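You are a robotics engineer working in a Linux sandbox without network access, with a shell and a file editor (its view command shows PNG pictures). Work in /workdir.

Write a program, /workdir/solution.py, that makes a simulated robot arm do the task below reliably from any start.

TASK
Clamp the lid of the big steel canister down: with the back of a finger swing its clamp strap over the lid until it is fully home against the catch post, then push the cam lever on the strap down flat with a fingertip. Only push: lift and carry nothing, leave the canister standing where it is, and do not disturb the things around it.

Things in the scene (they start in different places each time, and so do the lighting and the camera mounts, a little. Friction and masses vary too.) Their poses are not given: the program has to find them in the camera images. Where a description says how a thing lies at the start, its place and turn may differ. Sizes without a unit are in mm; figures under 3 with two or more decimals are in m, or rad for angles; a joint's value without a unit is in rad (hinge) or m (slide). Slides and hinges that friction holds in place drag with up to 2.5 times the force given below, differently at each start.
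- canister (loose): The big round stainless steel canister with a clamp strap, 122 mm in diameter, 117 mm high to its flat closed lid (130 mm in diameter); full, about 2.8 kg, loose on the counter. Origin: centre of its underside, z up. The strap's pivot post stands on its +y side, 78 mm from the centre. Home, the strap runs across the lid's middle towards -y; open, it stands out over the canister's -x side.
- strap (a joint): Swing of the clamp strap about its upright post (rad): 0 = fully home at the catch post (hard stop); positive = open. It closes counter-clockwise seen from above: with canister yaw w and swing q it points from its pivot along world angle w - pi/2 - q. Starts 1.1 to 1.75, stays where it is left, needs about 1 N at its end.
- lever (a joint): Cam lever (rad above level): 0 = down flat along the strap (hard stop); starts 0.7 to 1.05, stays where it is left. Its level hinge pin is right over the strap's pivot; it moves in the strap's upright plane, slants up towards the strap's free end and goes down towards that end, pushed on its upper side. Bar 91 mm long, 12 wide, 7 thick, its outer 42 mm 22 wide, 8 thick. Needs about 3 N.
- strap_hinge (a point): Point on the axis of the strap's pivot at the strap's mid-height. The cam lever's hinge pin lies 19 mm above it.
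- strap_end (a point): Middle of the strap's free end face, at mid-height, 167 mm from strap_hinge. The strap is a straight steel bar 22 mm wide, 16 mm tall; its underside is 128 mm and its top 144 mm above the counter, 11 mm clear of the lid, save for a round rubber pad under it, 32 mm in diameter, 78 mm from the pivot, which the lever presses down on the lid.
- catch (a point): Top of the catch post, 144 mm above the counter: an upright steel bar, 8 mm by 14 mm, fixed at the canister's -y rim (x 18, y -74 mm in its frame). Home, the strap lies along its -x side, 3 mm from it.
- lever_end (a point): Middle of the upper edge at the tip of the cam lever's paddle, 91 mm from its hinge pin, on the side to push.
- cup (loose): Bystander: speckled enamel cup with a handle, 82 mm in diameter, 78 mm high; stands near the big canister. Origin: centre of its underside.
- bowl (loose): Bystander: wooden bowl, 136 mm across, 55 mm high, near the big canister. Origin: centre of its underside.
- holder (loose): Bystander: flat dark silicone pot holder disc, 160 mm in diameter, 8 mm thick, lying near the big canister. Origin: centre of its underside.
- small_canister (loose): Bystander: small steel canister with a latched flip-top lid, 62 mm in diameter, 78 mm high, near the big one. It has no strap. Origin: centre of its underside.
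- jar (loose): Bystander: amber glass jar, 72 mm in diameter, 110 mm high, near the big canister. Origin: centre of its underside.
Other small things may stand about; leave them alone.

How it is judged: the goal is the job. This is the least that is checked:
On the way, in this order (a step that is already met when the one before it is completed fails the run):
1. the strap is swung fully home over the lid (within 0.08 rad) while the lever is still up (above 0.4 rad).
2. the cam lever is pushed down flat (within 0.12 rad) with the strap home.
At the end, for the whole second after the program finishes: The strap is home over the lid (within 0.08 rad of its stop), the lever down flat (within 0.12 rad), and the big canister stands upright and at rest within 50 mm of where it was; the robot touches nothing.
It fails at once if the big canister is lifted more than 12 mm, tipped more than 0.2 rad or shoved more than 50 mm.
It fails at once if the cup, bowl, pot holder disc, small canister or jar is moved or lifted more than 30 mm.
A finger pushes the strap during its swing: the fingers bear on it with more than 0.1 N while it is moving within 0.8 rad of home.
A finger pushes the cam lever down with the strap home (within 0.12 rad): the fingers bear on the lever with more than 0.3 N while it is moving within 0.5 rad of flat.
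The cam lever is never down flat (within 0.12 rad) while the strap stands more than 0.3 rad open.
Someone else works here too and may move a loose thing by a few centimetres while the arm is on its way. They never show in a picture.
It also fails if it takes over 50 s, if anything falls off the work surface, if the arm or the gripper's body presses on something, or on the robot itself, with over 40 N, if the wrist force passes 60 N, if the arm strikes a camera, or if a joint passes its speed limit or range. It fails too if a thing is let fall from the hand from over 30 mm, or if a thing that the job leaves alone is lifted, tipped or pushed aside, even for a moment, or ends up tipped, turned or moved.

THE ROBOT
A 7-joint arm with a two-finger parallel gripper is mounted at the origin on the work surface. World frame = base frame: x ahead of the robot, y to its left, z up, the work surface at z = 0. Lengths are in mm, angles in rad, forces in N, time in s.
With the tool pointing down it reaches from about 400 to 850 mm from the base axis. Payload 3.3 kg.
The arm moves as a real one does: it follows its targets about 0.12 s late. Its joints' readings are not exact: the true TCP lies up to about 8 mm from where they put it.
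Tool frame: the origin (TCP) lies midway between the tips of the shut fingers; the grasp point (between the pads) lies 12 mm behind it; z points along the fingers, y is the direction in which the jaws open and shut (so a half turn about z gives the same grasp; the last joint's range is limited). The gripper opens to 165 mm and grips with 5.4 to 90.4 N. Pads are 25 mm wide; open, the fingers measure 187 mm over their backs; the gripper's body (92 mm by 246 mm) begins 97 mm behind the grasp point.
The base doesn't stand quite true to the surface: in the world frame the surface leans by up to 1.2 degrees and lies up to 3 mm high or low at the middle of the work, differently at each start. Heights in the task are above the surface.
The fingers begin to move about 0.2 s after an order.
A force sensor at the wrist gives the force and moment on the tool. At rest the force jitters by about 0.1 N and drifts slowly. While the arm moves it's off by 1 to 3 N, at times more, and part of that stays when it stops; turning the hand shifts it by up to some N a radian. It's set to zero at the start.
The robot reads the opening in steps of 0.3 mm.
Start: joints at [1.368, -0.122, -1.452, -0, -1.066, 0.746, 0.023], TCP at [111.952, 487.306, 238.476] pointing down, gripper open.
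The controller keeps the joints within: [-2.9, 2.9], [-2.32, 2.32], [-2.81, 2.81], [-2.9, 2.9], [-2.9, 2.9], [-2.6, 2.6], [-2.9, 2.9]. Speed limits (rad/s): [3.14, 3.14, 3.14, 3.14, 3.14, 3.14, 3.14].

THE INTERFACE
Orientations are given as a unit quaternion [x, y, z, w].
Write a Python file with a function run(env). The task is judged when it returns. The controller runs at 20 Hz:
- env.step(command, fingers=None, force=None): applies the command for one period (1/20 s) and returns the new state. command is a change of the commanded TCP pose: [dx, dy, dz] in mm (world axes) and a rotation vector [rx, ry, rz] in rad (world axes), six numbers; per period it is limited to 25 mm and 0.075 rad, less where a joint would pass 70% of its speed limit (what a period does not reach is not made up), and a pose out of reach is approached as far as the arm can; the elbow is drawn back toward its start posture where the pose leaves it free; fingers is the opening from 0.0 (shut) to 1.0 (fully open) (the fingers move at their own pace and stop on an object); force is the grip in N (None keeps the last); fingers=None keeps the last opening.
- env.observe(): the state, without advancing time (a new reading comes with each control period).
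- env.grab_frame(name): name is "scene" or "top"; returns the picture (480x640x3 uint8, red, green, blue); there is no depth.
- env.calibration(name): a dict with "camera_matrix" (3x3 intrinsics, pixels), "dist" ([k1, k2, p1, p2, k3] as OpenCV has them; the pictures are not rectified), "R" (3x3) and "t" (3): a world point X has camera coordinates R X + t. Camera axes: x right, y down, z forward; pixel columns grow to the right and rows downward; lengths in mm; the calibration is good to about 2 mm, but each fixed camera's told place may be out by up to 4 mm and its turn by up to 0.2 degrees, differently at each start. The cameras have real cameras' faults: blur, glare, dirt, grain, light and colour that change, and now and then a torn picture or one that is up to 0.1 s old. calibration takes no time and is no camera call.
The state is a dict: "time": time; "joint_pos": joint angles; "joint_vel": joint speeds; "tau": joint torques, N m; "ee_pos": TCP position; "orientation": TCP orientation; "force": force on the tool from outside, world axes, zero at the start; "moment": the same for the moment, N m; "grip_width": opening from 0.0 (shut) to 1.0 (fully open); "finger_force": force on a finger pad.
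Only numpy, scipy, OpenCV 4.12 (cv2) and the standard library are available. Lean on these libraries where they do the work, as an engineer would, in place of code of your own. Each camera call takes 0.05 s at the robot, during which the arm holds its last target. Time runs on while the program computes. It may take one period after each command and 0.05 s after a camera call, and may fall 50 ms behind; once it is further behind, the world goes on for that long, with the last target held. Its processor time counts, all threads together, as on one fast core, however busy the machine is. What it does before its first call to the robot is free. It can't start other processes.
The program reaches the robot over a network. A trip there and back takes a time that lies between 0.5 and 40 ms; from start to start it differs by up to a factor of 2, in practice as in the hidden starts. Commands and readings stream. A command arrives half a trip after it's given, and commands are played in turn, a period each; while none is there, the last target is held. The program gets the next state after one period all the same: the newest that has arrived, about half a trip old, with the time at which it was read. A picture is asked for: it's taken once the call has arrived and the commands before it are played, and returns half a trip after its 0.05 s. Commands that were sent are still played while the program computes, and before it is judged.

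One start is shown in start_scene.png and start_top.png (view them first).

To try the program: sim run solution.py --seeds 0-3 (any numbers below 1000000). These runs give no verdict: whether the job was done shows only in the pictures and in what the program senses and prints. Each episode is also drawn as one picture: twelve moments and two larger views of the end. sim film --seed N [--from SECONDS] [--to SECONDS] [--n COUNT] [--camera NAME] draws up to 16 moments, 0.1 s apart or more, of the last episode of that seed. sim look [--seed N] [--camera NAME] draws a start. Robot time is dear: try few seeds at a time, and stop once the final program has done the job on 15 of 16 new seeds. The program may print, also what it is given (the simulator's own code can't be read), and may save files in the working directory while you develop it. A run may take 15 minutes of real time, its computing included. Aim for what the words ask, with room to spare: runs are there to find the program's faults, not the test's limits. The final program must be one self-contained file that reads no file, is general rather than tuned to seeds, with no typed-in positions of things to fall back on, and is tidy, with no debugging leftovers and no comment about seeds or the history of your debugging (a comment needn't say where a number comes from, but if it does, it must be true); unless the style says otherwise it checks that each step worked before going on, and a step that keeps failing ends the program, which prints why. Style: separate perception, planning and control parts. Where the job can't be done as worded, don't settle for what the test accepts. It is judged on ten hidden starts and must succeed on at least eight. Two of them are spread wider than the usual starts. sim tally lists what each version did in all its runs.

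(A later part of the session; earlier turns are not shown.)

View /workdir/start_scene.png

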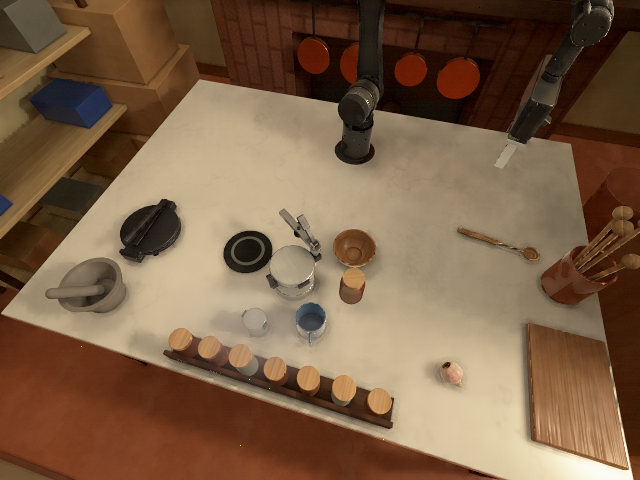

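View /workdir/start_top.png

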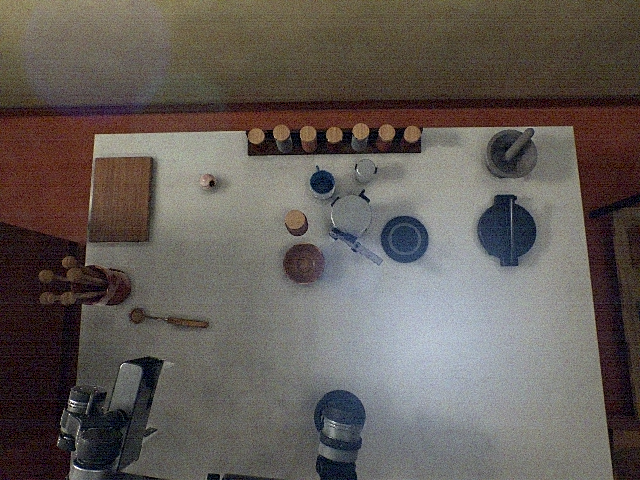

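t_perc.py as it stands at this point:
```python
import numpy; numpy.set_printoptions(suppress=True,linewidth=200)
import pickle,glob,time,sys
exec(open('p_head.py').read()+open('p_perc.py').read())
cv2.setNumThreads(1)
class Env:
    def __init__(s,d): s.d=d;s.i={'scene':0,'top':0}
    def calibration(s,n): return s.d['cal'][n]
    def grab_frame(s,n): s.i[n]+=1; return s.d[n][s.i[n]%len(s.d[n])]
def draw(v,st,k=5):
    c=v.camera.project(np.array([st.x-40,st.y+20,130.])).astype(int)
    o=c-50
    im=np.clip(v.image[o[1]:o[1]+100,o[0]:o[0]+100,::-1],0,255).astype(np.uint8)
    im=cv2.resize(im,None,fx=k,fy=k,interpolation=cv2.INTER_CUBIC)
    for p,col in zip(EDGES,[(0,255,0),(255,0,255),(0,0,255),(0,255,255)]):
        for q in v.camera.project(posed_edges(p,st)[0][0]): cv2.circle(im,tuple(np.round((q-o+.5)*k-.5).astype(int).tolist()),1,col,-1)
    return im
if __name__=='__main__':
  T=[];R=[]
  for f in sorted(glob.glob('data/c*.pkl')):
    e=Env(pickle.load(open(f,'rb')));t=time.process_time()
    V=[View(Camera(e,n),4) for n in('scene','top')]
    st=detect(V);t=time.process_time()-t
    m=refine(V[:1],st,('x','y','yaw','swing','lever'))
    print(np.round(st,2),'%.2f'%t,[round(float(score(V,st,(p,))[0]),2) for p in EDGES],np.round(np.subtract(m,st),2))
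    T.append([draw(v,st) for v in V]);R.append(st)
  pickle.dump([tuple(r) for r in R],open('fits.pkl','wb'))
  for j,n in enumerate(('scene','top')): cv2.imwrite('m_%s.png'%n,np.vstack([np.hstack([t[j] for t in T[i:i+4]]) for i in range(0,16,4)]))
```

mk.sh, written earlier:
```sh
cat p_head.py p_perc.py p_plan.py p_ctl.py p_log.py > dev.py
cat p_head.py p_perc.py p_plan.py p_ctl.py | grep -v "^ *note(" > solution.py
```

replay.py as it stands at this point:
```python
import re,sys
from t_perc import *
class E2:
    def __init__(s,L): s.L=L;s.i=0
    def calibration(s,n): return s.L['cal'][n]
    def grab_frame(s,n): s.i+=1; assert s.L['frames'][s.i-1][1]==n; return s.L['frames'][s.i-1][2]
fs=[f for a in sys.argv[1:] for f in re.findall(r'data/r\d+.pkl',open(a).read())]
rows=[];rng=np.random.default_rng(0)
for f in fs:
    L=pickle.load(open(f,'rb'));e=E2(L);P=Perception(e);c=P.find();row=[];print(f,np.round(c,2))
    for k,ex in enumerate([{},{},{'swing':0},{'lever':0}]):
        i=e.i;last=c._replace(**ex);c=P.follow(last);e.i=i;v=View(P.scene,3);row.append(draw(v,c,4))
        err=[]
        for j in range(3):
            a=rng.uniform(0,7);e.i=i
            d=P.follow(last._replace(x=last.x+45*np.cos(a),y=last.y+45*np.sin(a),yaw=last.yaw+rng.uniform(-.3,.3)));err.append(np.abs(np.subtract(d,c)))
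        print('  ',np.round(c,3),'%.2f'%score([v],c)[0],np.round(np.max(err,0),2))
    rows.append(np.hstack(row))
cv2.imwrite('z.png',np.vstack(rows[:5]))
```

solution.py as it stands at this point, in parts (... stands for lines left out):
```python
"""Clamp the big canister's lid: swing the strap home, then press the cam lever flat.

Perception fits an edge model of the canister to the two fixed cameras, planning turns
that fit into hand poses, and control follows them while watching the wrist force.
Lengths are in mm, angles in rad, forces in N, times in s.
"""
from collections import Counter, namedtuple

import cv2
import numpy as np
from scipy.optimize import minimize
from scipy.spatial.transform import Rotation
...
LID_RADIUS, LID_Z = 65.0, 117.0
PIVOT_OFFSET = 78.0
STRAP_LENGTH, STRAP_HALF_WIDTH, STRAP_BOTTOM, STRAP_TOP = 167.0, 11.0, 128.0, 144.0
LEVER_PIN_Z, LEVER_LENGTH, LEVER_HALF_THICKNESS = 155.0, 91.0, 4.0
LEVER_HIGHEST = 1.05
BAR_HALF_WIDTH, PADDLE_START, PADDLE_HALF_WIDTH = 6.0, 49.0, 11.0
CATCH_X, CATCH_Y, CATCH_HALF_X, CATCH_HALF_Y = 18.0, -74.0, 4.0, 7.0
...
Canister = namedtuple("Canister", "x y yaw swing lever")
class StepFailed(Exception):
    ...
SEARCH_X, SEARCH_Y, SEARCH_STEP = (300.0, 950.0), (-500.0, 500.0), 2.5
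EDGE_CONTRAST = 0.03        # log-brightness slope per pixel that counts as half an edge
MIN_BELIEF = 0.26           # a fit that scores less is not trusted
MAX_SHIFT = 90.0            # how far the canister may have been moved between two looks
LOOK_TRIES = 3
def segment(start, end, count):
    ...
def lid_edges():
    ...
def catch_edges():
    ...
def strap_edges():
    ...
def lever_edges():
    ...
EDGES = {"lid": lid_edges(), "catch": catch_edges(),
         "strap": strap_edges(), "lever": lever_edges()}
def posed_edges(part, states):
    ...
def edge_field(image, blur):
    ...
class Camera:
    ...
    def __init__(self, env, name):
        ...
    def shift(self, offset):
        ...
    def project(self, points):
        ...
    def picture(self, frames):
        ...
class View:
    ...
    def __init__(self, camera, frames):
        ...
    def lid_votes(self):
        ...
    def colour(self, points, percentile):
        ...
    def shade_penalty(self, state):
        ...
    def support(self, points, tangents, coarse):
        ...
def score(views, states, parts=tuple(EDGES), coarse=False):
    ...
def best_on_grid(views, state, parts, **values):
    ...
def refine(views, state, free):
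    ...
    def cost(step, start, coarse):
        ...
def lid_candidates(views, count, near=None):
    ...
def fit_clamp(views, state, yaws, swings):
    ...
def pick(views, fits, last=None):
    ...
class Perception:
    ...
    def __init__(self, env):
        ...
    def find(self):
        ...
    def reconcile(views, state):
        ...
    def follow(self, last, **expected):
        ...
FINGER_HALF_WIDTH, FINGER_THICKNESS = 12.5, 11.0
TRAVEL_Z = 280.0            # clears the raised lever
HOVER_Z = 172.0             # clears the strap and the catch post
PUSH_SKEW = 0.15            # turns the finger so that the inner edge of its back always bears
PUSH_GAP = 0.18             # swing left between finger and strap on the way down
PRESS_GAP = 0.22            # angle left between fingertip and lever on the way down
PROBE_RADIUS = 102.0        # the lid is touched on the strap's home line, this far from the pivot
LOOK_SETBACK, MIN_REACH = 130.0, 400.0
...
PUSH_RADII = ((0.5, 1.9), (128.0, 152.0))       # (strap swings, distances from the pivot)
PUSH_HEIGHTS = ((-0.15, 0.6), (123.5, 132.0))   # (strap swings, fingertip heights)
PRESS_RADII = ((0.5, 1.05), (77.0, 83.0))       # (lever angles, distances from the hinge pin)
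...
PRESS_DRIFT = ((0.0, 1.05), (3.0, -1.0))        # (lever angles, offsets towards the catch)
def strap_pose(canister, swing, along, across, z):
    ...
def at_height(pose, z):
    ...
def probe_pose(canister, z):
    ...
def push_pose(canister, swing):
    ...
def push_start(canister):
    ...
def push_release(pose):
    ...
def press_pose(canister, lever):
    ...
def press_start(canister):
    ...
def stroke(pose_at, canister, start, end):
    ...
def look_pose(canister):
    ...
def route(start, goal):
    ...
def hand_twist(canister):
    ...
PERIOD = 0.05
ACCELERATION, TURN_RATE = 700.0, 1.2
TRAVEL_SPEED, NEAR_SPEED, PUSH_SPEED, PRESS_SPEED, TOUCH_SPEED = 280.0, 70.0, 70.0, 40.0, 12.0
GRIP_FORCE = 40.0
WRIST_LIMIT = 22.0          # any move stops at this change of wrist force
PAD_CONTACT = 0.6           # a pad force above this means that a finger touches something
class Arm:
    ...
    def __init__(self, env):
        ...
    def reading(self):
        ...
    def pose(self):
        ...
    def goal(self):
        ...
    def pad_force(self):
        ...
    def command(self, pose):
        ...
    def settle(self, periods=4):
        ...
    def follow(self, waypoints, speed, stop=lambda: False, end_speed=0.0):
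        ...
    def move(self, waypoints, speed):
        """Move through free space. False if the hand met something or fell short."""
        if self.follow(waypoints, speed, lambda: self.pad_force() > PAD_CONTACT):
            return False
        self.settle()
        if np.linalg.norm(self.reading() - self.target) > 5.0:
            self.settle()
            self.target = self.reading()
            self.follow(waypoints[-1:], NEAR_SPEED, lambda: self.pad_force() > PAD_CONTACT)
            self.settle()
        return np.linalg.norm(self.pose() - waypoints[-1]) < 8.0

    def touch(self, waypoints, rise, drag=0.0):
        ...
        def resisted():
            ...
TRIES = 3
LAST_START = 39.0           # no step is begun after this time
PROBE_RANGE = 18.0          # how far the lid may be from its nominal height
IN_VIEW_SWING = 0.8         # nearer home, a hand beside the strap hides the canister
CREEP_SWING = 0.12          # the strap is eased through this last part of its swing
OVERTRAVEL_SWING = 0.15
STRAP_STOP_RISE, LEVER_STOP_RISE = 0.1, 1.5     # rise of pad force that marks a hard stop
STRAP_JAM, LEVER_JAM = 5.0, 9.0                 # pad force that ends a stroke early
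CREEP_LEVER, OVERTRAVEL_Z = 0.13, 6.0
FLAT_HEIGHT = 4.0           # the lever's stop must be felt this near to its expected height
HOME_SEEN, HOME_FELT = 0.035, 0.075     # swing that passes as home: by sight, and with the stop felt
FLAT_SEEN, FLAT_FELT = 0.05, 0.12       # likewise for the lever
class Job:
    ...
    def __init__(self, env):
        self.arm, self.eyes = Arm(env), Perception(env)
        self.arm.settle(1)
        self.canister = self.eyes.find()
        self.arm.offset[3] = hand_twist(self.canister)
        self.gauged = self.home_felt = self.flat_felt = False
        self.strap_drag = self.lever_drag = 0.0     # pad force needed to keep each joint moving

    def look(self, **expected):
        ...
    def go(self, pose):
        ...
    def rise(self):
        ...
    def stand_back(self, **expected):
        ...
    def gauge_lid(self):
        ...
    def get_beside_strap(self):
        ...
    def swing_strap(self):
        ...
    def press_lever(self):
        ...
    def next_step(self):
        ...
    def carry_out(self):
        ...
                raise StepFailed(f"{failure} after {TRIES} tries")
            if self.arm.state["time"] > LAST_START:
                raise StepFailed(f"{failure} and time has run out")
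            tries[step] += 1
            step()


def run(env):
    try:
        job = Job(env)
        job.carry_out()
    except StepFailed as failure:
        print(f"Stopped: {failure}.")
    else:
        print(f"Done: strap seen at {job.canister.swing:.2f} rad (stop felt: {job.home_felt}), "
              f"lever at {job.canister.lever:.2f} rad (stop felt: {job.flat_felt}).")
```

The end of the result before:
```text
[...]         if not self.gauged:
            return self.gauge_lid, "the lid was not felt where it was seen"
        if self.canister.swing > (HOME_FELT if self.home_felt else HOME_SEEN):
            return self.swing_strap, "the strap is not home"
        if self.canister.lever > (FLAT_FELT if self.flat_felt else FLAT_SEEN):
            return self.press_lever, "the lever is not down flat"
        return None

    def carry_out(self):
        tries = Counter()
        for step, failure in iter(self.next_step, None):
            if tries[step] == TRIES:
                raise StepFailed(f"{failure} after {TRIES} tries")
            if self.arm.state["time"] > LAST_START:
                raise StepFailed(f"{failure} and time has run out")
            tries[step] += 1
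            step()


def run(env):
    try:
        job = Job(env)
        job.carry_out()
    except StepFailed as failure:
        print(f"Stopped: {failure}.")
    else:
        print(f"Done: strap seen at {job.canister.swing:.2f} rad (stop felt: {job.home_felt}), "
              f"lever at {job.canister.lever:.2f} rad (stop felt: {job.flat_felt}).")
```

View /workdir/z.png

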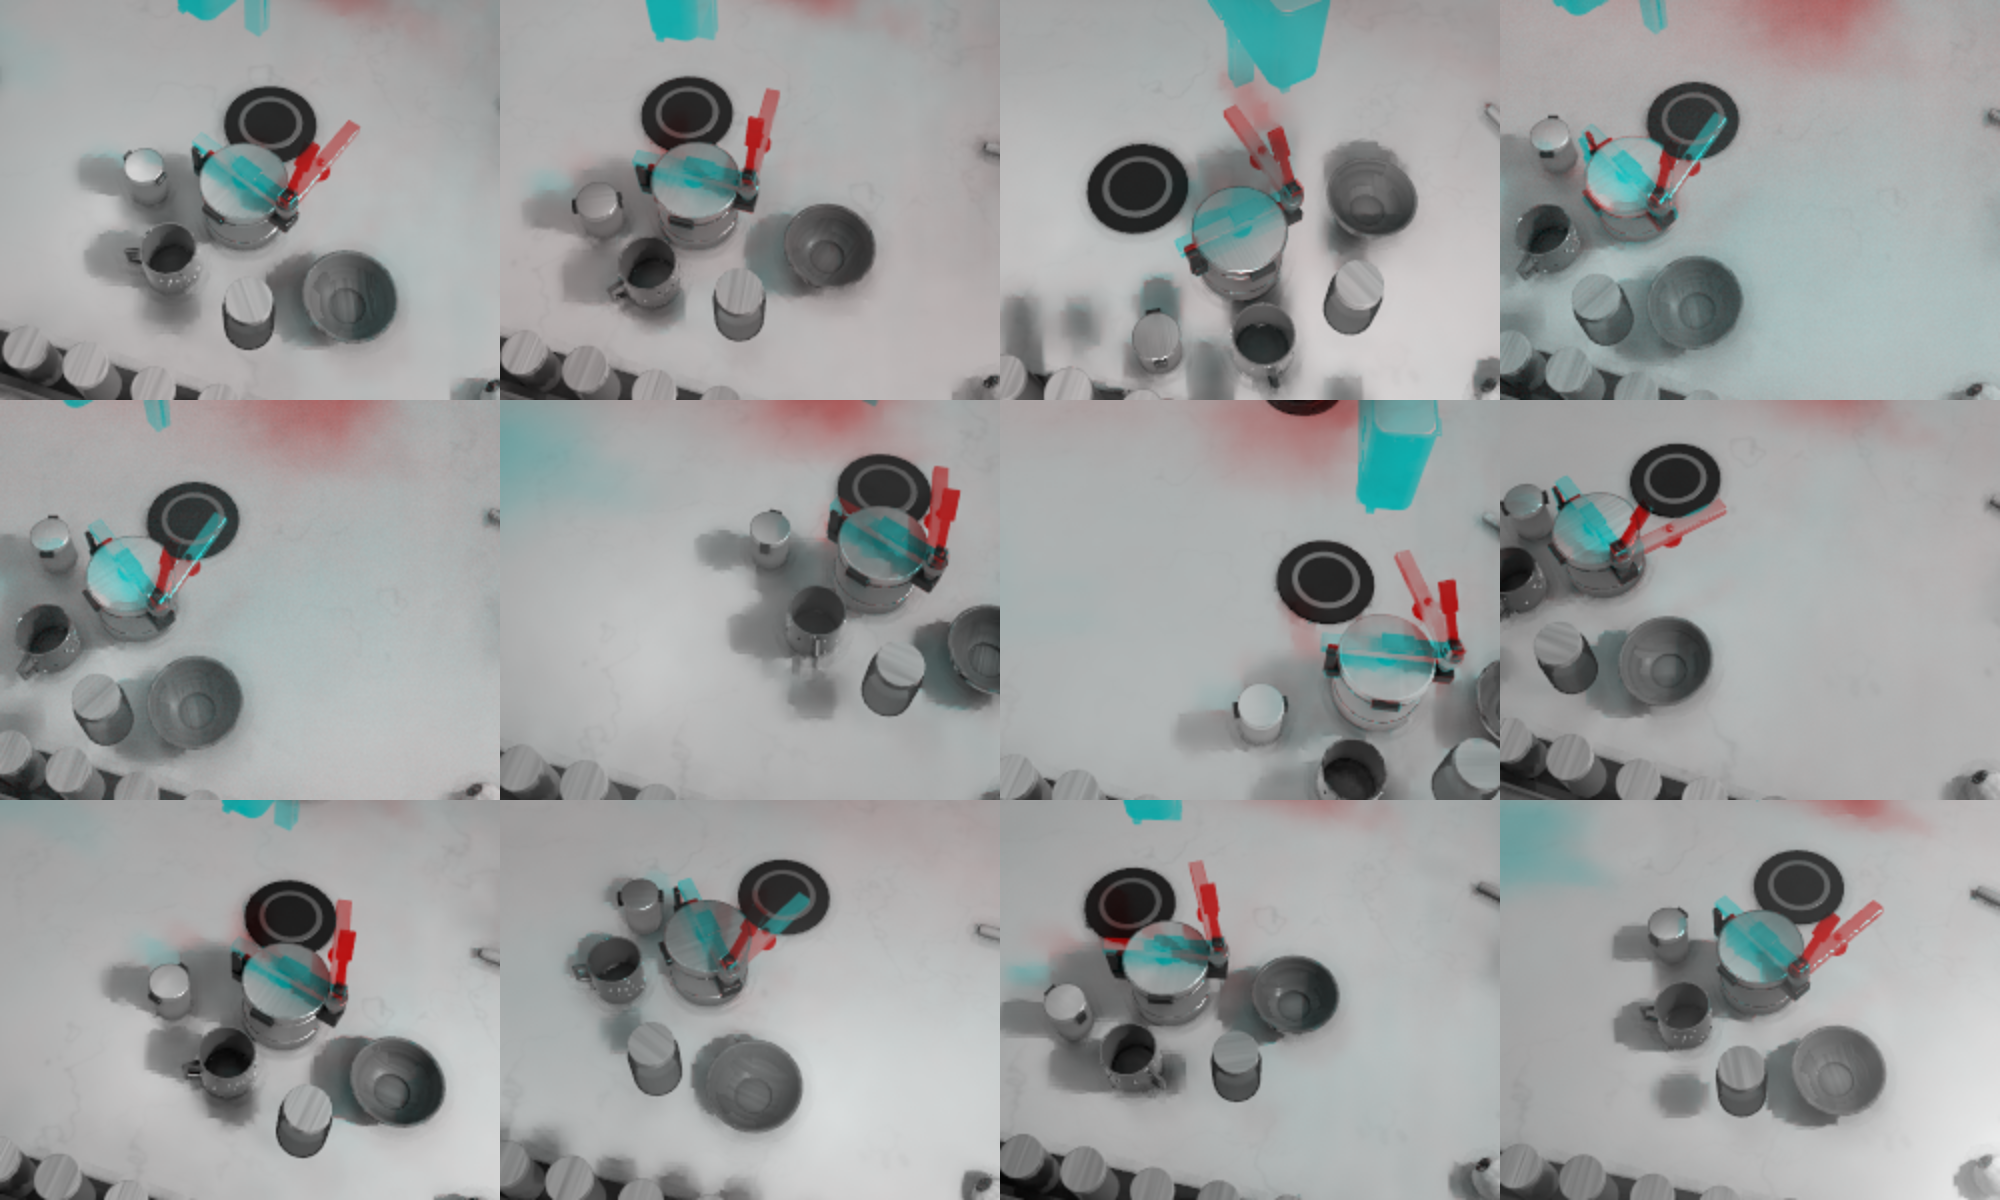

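```bash
cd /workdir; python3 - <<'E'
s=open('p_head.py').read()
s=s.replace("while watching the wrist force.","while feeling for contact.")
open('p_head.py','w').write(s)
s=open('p_ctl.py').read()
s=s.replace("self.canister = self.eyes.find()","self.canister = self.first_seen = self.eyes.find()")
a=s.index('def run(env)')
s=s[:a].rstrip()+'''

    def summary(self):
        now, first = self.canister, self.first_seen
        return (f"strap seen at {now.swing:.2f} rad (stop felt: {self.home_felt}), "
                f"lever at {now.lever:.2f} rad (stop felt: {self.flat_felt}), "
                f"canister {np.hypot(now.x - first.x, now.y - first.y):.0f} mm and "
                f"{now.yaw - first.yaw:.2f} rad from where it was first seen")


def run(env):
    try:
        job = Job(env)
        job.carry_out()
        print(f"Done: {job.summary()}.")
    except StepFailed as failure:
        print(f"Stopped: {failure}.")
'''
s=s.replace('''> 5.0:
            self.settle()''','''> 5.0:      # the controller dropped some motion
            self.settle()''')
open('p_ctl.py','w').write(s)
E
sh mk.sh; sim run solution.py --seeds 100-107 | tee fin1.txt | grep -v printed
```

```text
seed 100: ran (28.57 s, 0.78 s of it while the program computed)
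  peaks (forces smoothed over 0.04 s; joint_speed as a share of its limit): {'wrist_N': 8.89, 'joint_speed': 0.47}
    Done: strap seen at 0.04 rad (stop felt: True), lever at -0.04 rad (stop felt: True), canister 2 mm and 0.05 rad from where it was first seen.
seed 101: ran (30.86 s, 0.74 s of it while the program computed)
  peaks (forces smoothed over 0.04 s; joint_speed as a share of its limit): {'wrist_N': 7.22, 'joint_speed': 0.45}
    Done: strap seen at 0.03 rad (stop felt: True), lever at 0.01 rad (stop felt: True), canister 0 mm and 0.02 rad from where it was first seen.
seed 102: ran (21.75 s, 0.89 s of it while the program computed)
  peaks (forces smoothed over 0.04 s; joint_speed as a share of its limit): {'wrist_N': 8.65, 'joint_speed': 0.46}
    Stopped: lost sight of the canister.
seed 103: ran (29.19 s, 0.73 s of it while the program computed)
  peaks (forces smoothed over 0.04 s; joint_speed as a share of its limit): {'wrist_N': 9.18, 'joint_speed': 0.36}
    Done: strap seen at 0.05 rad (stop felt: True), lever at -0.08 rad (stop felt: True), canister 1 mm and 0.06 rad from where it was first seen.
seed 104: ran (29.38 s, 0.76 s of it while the program computed)
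  peaks (forces smoothed over 0.04 s; joint_speed as a share of its limit): {'wrist_N': 8.57, 'joint_speed': 0.47}
    Done: strap seen at 0.02 rad (stop felt: True), lever at -0.01 rad (stop felt: True), canister 3 mm and 0.03 rad from where it was first seen.
seed 105: ran (28.62 s, 0.69 s of it while the program computed)
  peaks (forces smoothed over 0.04 s; joint_speed as a share of its limit): {'wrist_N': 9.36, 'joint_speed': 0.46}
    Done: strap seen at 0.03 rad (stop felt: True), lever at -0.05 rad (stop felt: True), canister 2 mm and 0.04 rad from where it was first seen.
seed 106: ran (29.87 s, 0.64 s of it while the program computed)
  peaks (forces smoothed over 0.04 s; joint_speed as a share of its limit): {'wrist_N': 8.08, 'joint_speed': 0.42}
    Done: strap seen at 0.04 rad (stop felt: True), lever at -0.08 rad (stop felt: True), canister 1 mm and 0.06 rad from where it was first seen.
seed 107: ran (28.52 s, 0.75 s of it while the program computed)
  peaks (forces smoothed over 0.04 s; joint_speed as a share of its limit): {'wrist_N': 7.98, 'joint_speed': 0.44}
    Done: strap seen at 0.02 rad (stop felt: True), lever at -0.03 rad (stop felt: True), canister 2 mm and 0.04 rad from where it was first seen.
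seed 100 drawn, picture: /workdir/pics/film_38_100.png
seed 101 drawn, picture: /workdir/pics/film_38_101.png
seed 102 drawn, picture: /workdir/pics/film_38_102.png
seed 103 drawn, picture: /workdir/pics/film_38_103.png
seed 104 drawn, picture: /workdir/pics/film_38_104.png
seed 105 drawn, picture: /workdir/pics/film_38_105.png
seed 106 drawn, picture: /workdir/pics/film_38_106.png
seed 107 drawn, picture: /workdir/pics/film_38_107.png
8 run
```

```bash
cd /workdir; sim run dev.py --seeds 102 | tee out_102.txt; cat > dbg.py <<'E'
import re,sys
import t_perc as T
from t_perc import *
class E2:
    def __init__(s,L): s.L=L;s.i=0
    def calibration(s,n): return s.L['cal'][n]
    def grab_frame(s,n): s.i+=1; return s.L['frames'][s.i-1][2]
L=pickle.load(open(re.findall(r'data/r\d+.pkl',open(sys.argv[1]).read())[0],'rb'))
op=T.pick;IM=[]
def pick(V,fits,last=None):
    dk=np.array([np.mean([v.shade_penalty(f) for v in V]) for f in fits]);s=score(V,fits);b=np.argmax(s-dk)
    print(np.round(fits[b],2),s.round(2),dk.round(2),[round(float(score(V,fits[b],(p,))[0]),2) for p in EDGES]);IM.append(draw(V[0],fits[b],4));return op(V,fits,last)
T.pick=pick
e=E2(L);P=Perception(e);c=P.find();c=P.follow(c);c=P.follow(c)
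try: P.follow(c._replace(swing=0),swing=0)
except Exception as x: print(x)
cv2.imwrite('z.png',np.vstack([np.hstack(IM[:4]),np.hstack([cv2.resize(L['frames'][k][2][...,::-1],(800,600)) for k in (0,-1)])]))
E
python3 dbg.py out_102.txt
```

View /workdir/z.png

```text
seed 102: ran (21.95 s, 1.09 s of it while the program computed)
  peaks (forces smoothed over 0.04 s; joint_speed as a share of its limit): {'wrist_N': 8.64, 'joint_speed': 0.46}
  printed:
    0.85 find [601.09 -24.29  -0.32   1.72   0.8 ]
    4.74 look [602.62 -23.76  -0.27   1.75   0.88]
    8.74 lid [596.92 -47.24 118.97  -1.84]
    12.82 look [602.52 -24.11  -0.28   1.74   0.86]
    13.67 beside
    17.32 creep
    17.62 home -18.436553091811746
    Stopped: lost sight of the canister.
    data/r1799216777402833617.pkl
seed 102 drawn, picture: /workdir/pics/film_39_102.png
1 run
[600.44 -23.98  -0.31   1.72   0.87] [0.47 0.23 0.23 0.21 0.37 0.2 ] [0.   0.2  0.19 0.2  0.05 0.2 ] [0.51, 0.16, 0.47, 0.61]
[602.62 -23.76  -0.27   1.75   0.88] [0.53 0.53 0.33 0.28 0.14 0.2  0.53] [0.   0.   0.01 0.   0.1  0.   0.  ] [0.46, 0.23, 0.6, 0.73]
[602.52 -24.11  -0.28   1.74   0.86] [0.5  0.5  0.24 0.24 0.14 0.08 0.5 ] [0.   0.   0.   0.02 0.03 0.03 0.  ] [0.43, 0.27, 0.54, 0.73]
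[675.56 -64.12  -0.47   0.04  -0.2 ] [0.15 0.23 0.09 0.14 0.13 0.16 0.08] [0.01 0.04 0.   0.   0.   0.1  0.1 ] [0.54, 0.15, 0.04, 0.13]
[675.47 -64.09  -0.47   0.05  -0.26] [0.15 0.23 0.09 0.14 0.13 0.16 0.11] [0.02 0.04 0.   0.   0.   0.1  0.1 ] [0.53, 0.15, 0.04, 0.13]
[675.46 -64.16  -0.47   0.04  -0.24] [0.15 0.23 0.09 0.14 0.13 0.16 0.08] [0.01 0.04 0.   0.   0.   0.1  0.1 ] [0.54, 0.15, 0.03, 0.12]
lost sight of the canister
```

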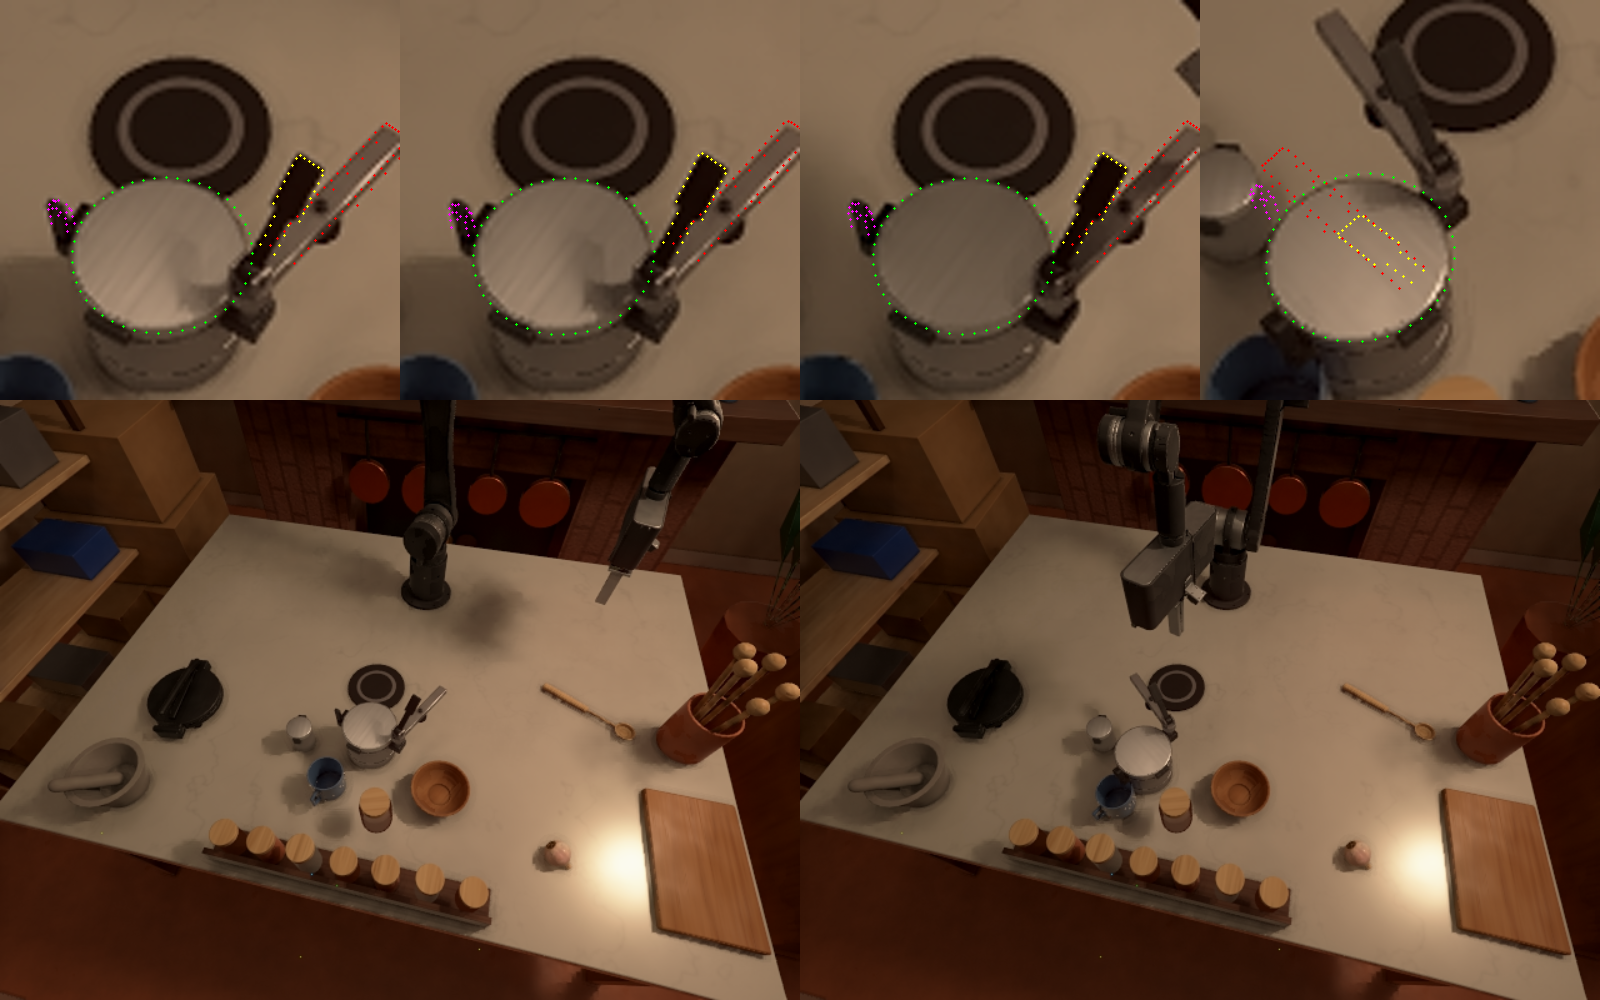

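```bash
cd /workdir; cat > fr.py <<'E'
import pickle,sys,re,numpy as np
from scipy.spatial.transform import Rotation
np.set_printoptions(suppress=True,precision=2,linewidth=200)
f=re.findall(r'data/r\d+.pkl',open(sys.argv[1]).read())[int(sys.argv[2])]
L=pickle.load(open(f,'rb'));N=dict((n,t) for t,n in L['notes'][::-1])
S=[r for c,r in L['steps'] if N['beside']-.1<r['time']<N['home']+.2]
M0=S[0]['moment']
for r in S[::int(sys.argv[3])]:
    R=Rotation.from_quat(r['orientation']).as_matrix()
    print('%.2f'%r['time'],r['ee_pos'],'F tool',R.T@r['force'],'M tool',R.T@r['moment'],'pad %.3f'%r['finger_force'])
E
python3 fr.py out_102.txt 0 2; python3 fr.py out_0,7* 0 4; sim film --seed 102 --from 13.6 --to 17.6 --n 9
```

```text
13.62 [515.29 159.46 135.33] F tool [0.45 0.15 0.5 ] M tool [-0.01 -0.   -0.  ] pad 0.000
13.72 [515.7  159.52 135.26] F tool [ 0.3   0.33 -0.14] M tool [-0.03 -0.01  0.  ] pad 0.000
13.82 [515.05 158.23 134.27] F tool [0.52 0.29 0.05] M tool [-0.08 -0.    0.01] pad 0.000
13.92 [511.63 153.73 133.89] F tool [-0.43 -0.49 -0.76] M tool [-0.02  0.   -0.  ] pad 0.000
14.02 [507.66 148.08 133.87] F tool [-1.09  0.42 -0.29] M tool [-0.02 -0.    0.  ] pad 0.000
14.12 [504.   142.12 133.91] F tool [-0.88  1.62  0.18] M tool [-0.08  0.02 -0.  ] pad 0.383
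14.22 [500.29 137.1  133.92] F tool [1.67 1.05 0.18] M tool [-0.36  0.44  0.01] pad 0.828
14.32 [497.07 130.87 133.92] F tool [1.16 2.42 1.15] M tool [-0.37  0.42  0.01] pad 0.838
14.42 [494.14 124.47 133.92] F tool [1.97 1.76 1.05] M tool [-0.39  0.43  0.01] pad 0.871
14.52 [490.54 117.67 133.93] F tool [-0.06  3.36  0.31] M tool [-0.42  0.43  0.01] pad 0.906
14.62 [487.64 110.86 133.89] F tool [2.26 2.94 0.4 ] M tool [-0.42  0.44  0.01] pad 0.905
14.72 [485.68 104.15 133.9 ] F tool [3.53 1.92 1.06] M tool [-0.41  0.44  0.02] pad 0.916
14.82 [484.03  97.32 133.89] F tool [ 1.75  2.58 -0.91] M tool [-0.43  0.45  0.02] pad 0.942
14.92 [482.69  90.43 133.87] F tool [2.16 1.07 0.24] M tool [-0.44  0.45  0.02] pad 0.967
15.02 [481.67  83.49 133.85] F tool [1.3  2.33 1.14] M tool [-0.45  0.46  0.01] pad 0.991
15.12 [481.    76.51 133.83] F tool [2.53 3.36 0.82] M tool [-0.47  0.45  0.01] pad 1.011
15.22 [480.68  69.52 133.81] F tool [ 2.17  1.78 -0.11] M tool [-0.48  0.45  0.02] pad 1.026
15.32 [480.77  62.54 133.8 ] F tool [ 2.03  1.95 -0.57] M tool [-0.48  0.42  0.01] pad 1.032
15.42 [481.14  55.57 133.77] F tool [ 2.36  2.26 -0.92] M tool [-0.51  0.44  0.02] pad 1.079
15.52 [481.83  48.61 133.76] F tool [2.48 2.3  0.71] M tool [-0.46  0.4   0.03] pad 0.978
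15.62 [482.49  41.63 133.76] F tool [ 0.66  2.31 -0.12] M tool [-0.43  0.35  0.05] pad 0.921
15.72 [482.94  34.72 133.23] F tool [0.82 3.52 0.15] M tool [-0.44  0.37  0.04] pad 0.950
15.82 [484.06  27.96 132.68] F tool [0.75 1.65 1.22] M tool [-0.45  0.37  0.05] pad 0.980
15.92 [486.05  21.36 132.56] F tool [ 1.1   1.64 -0.15] M tool [-0.48  0.38  0.05] pad 1.013
16.02 [488.4   14.89 132.5 ] F tool [ 0.8   2.21 -0.6 ] M tool [-0.5   0.4   0.05] pad 1.057
16.12 [491.1    8.57 132.45] F tool [2.54 1.25 0.25] M tool [-0.52  0.4   0.05] pad 1.098
16.22 [494.16   2.4  132.41] F tool [2.8  2.86 0.16] M tool [-0.55  0.41  0.05] pad 1.137
16.32 [497.53  -3.59 132.36] F tool [ 2.8   2.57 -0.41] M tool [-0.56  0.42  0.06] pad 1.177
16.42 [501.23  -9.38 132.29] F tool [ 0.12  2.15 -0.61] M tool [-0.6   0.44  0.06] pad 1.227
16.52 [505.13 -14.95 131.97] F tool [ 2.47  3.59 -0.63] M tool [-0.66  0.48  0.07] pad 1.358
16.62 [509.3  -20.33 131.44] F tool [ 1.86  3.93 -1.67] M tool [-0.68  0.51  0.06] pad 1.579
16.72 [513.28 -25.72 130.89] F tool [ 2.68  3.5  -1.62] M tool [-0.7   0.51  0.04] pad 1.671
16.82 [518.02 -31.15 130.35] F tool [ 1.84  1.98 -0.  ] M tool [-0.65  0.44  0.05] pad 1.489
16.92 [522.49 -36.36 129.75] F tool [ 0.92  3.94 -0.6 ] M tool [-0.7   0.48  0.06] pad 1.627
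17.02 [527.21 -41.33 129.14] F tool [3.1  3.78 0.12] M tool [-0.72  0.47  0.05] pad 1.674
17.12 [532.26 -46.07 128.59] F tool [ 2.6   3.85 -1.94] M tool [-0.77  0.6   0.07] pad 2.249
17.22 [537.47 -50.63 128.47] F tool [ 2.9   4.2  -4.31] M tool [-0.88  0.71  0.08] pad 2.989
17.32 [543.35 -55.02 128.38] F tool [ 2.28  2.93 -6.37] M tool [-0.77  0.65  0.08] pad 3.420
17.42 [547.64 -58.86 128.39] F tool [ 1.17  2.49 -4.44] M tool [-0.52  0.4   0.06] pad 2.699
17.52 [548.29 -60.07 128.33] F tool [ 2.05  4.4  -6.02] M tool [-0.86  0.58  0.09] pad 3.501
17.62 [548.53 -60.41 128.3 ] F tool [ 2.45  4.28 -7.27] M tool [-0.98  0.71  0.09] pad 4.095
17.72 [548.55 -60.64 128.55] F tool [ 0.26  0.49 -0.52] M tool [0.01 0.03 0.01] pad 0.355
12.76 [542.08  26.75 140.03] F tool [-1.06 -0.83  0.08] M tool [ 0.02 -0.05 -0.01] pad 0.000
12.96 [541.86  24.89 139.14] F tool [-1.37 -0.31 -0.56] M tool [-0.05 -0.04 -0.02] pad 0.000
13.16 [537.41  12.98 138.65] F tool [-1.66 -0.51 -0.56] M tool [ 0.01 -0.05 -0.01] pad 0.000
13.36 [532.84   0.4  138.63] F tool [-0.96  1.29  0.35] M tool [-0.43  0.18 -0.01] pad 0.993
13.56 [528.44 -13.14 138.54] F tool [0.68 1.18 0.51] M tool [-0.41  0.23 -0.01] pad 1.003
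13.76 [526.02 -26.97 138.34] F tool [ 1.24  0.79 -0.35] M tool [-0.4   0.47  0.01] pad 1.047
13.96 [525.09 -40.9  138.3 ] F tool [ 3.38  0.56 -1.42] M tool [-0.4   0.48  0.01] pad 1.052
14.16 [525.   -54.65 137.72] F tool [ 1.38  2.39 -1.05] M tool [-0.39  0.38 -0.01] pad 1.051
14.36 [527.21 -68.22 137.35] F tool [ 1.57  0.88 -0.09] M tool [-0.41  0.43 -0.  ] pad 1.064
14.56 [531.51 -81.46 136.67] F tool [ 1.03  1.08 -0.55] M tool [-0.39  0.39  0.  ] pad 1.086
14.76 [536.4  -94.57 135.61] F tool [ 1.41  1.57 -1.82] M tool [-0.41  0.32 -0.01] pad 1.095
14.96 [ 542.   -107.39  134.51] F tool [ 1.79  1.51 -2.39] M tool [-0.42  0.29 -0.01] pad 1.099
15.16 [ 548.74 -119.56  133.29] F tool [ 1.6   2.77 -1.41] M tool [-0.39  0.26 -0.01] pad 1.104
15.36 [ 554.03 -127.35  132.51] F tool [ 1.6  0.9 -0.6] M tool [-0.4   0.39 -0.01] pad 1.096
15.56 [ 557.12 -129.97  132.99] F tool [1.97 1.02 1.06] M tool [-0.42  0.39 -0.01] pad 1.066
15.76 [ 560.14 -132.36  133.69] F tool [0.6  1.12 1.27] M tool [-0.44  0.37 -0.01] pad 1.067
15.96 [ 562.45 -134.68  133.9 ] F tool [1.28 1.91 1.25] M tool [-0.45  0.45 -0.01] pad 1.086
16.16 [ 564.27 -136.72  133.93] F tool [1.87 1.72 0.49] M tool [-0.44  0.48 -0.01] pad 1.099
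16.36 [ 565.86 -138.65  133.86] F tool [ 2.21  1.21 -0.25] M tool [-0.43  0.5  -0.  ] pad 1.112
16.56 [ 567.58 -140.62  133.77] F tool [ 1.88  1.66 -0.7 ] M tool [-0.42  0.44 -0.01] pad 1.113
16.76 [ 569.26 -142.11  133.51] F tool [ 1.43  2.14 -1.28] M tool [-0.42  0.4   0.  ] pad 1.113
16.96 [ 570.9  -143.4   133.17] F tool [ 1.89  1.33 -1.47] M tool [-0.4   0.36 -0.01] pad 1.115
17.16 [ 572.7  -145.26  133.03] F tool [ 0.72  2.21 -2.53] M tool [-0.41  0.24 -0.  ] pad 1.098
17.36 [ 574.   -146.69  132.84] F tool [ 0.65  2.95 -2.6 ] M tool [-0.73  0.05 -0.03] pad 1.786
picture: /workdir/pics/part_0_102.png
```

View /workdir/pics/part_0_102.png

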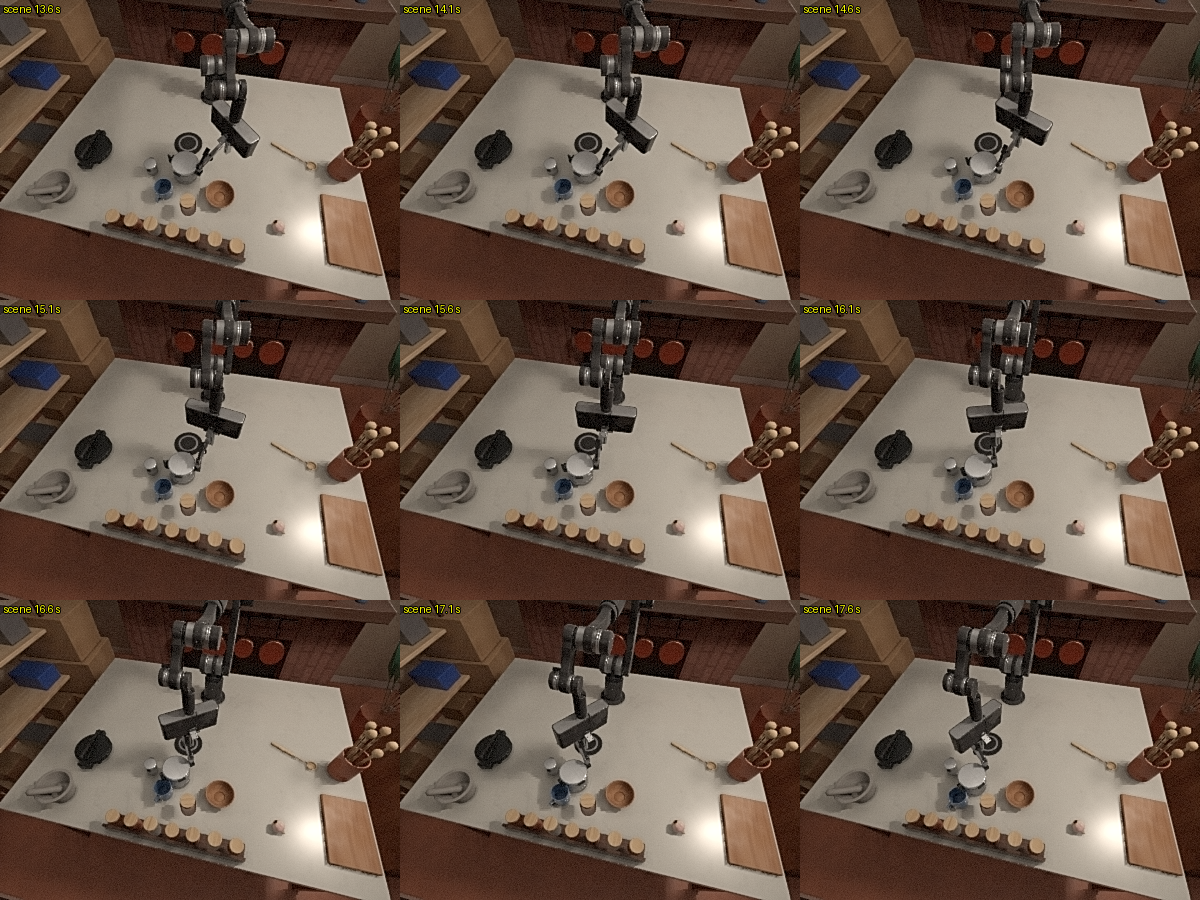

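```bash
cd /workdir; cat > lp.py <<'E'
import numpy as np
from scipy.optimize import linprog
def tmax(q,r,P,mu=.125,W=27.5,R=55,n=12,cone=None):
    a=np.arange(n)*2*np.pi/n;X=R*np.c_[np.cos(a),np.sin(a)]
    u=np.array([-np.sin(q),-np.cos(q)]);t=np.array([np.cos(q),-np.sin(q)]);pv=np.array([0,78.]);p=pv+r*u-11*t;F=np.zeros(2)
    for it in range(6):
        cop=(P*p+F*140)/(W+P);N=np.ones(n)/n
        if np.linalg.norm(cop)>R*.97: return 'tip'
        g=np.zeros(2)
        for k in range(300):
            N=np.clip(1+X@g,0,None);N/=N.sum();g+=(cop-N@X)/R**2*.7
        N*=W+P;m=16;D=np.c_[np.cos(np.arange(m)*2*np.pi/m),np.sin(np.arange(m)*2*np.pi/m)]
        A=np.zeros((n*m,2*n+2));b=np.repeat(mu*N,m)
        for i in range(n):A[i*m:(i+1)*m,2*i:2*i+2]=D
        Y=np.vstack([X,p]);E=np.array([np.tile([1,0],n+1),np.tile([0,1],n+1),np.c_[-Y[:,1],Y[:,0]].ravel()])
        d=p-pv;c=np.zeros(2*n+2);c[-2:]=[d[1],-d[0]]
        s=linprog(c,A,b,E,np.zeros(3),bounds=(None,None));F=s.x[-2:]
    return '%3.0f(%.1f,%.1f)'%(-s.fun,F@t,-F@u)
for r in(110,135,155):
  for q in(1.75,1.3,.7,0): print(r,q,[tmax(q,r,P) for P in(0,4,7,10,13,16)])
E
python3 lp.py
```

```text
110 1.75 ['205(2.1,2.5)', '244(2.5,2.7)', '270(2.7,2.9)', '289(2.9,3.0)', '305(3.1,3.5)', 'tip']
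110 1.3 ['253(2.5,2.1)', '298(2.9,2.4)', '329(3.3,2.6)', '361(3.5,2.6)', '386(3.8,3.0)', '409(4.0,3.3)']
110 0.7 ['293(2.8,1.7)', '345(3.3,1.9)', '384(3.7,1.9)', '423(4.0,2.0)', '462(4.4,2.0)', '501(4.8,2.1)']
110 0 ['292(2.7,0.8)', '349(3.3,1.0)', '393(3.7,1.0)', '438(4.1,1.0)', '483(4.5,1.0)', '532(4.9,0.9)']
135 1.75 ['223(1.9,2.7)', '267(2.2,2.8)', '291(2.4,2.9)', '307(2.6,3.5)', 'tip', 'tip']
135 1.3 ['270(2.2,2.5)', '322(2.6,2.6)', '354(2.9,2.9)', '383(3.1,3.1)', '407(3.3,3.3)', '425(3.5,4.0)']
135 0.7 ['298(2.4,2.2)', '360(2.8,2.2)', '404(3.2,2.3)', '445(3.5,2.4)', '488(3.8,2.4)', '525(4.1,2.7)']
135 0 ['275(2.1,1.0)', '347(2.7,1.1)', '401(3.1,1.1)', '454(3.5,1.1)', '508(3.9,1.2)', '562(4.3,1.2)']
155 1.75 ['234(1.7,2.7)', '280(2.0,2.8)', '302(2.2,3.2)', '315(2.3,3.7)', 'tip', 'tip']
155 1.3 ['279(2.0,2.6)', '333(2.3,2.8)', '366(2.6,3.0)', '390(2.8,3.4)', '410(2.9,3.8)', 'tip']
155 0.7 ['298(2.1,2.3)', '362(2.5,2.5)', '409(2.8,2.5)', '451(3.1,2.6)', '488(3.3,2.6)', '514(3.5,3.1)']
155 0 ['271(1.8,0.8)', '353(2.3,0.7)', '411(2.7,0.8)', '470(3.1,0.9)', '527(3.5,0.9)', '578(3.8,1.1)']
```

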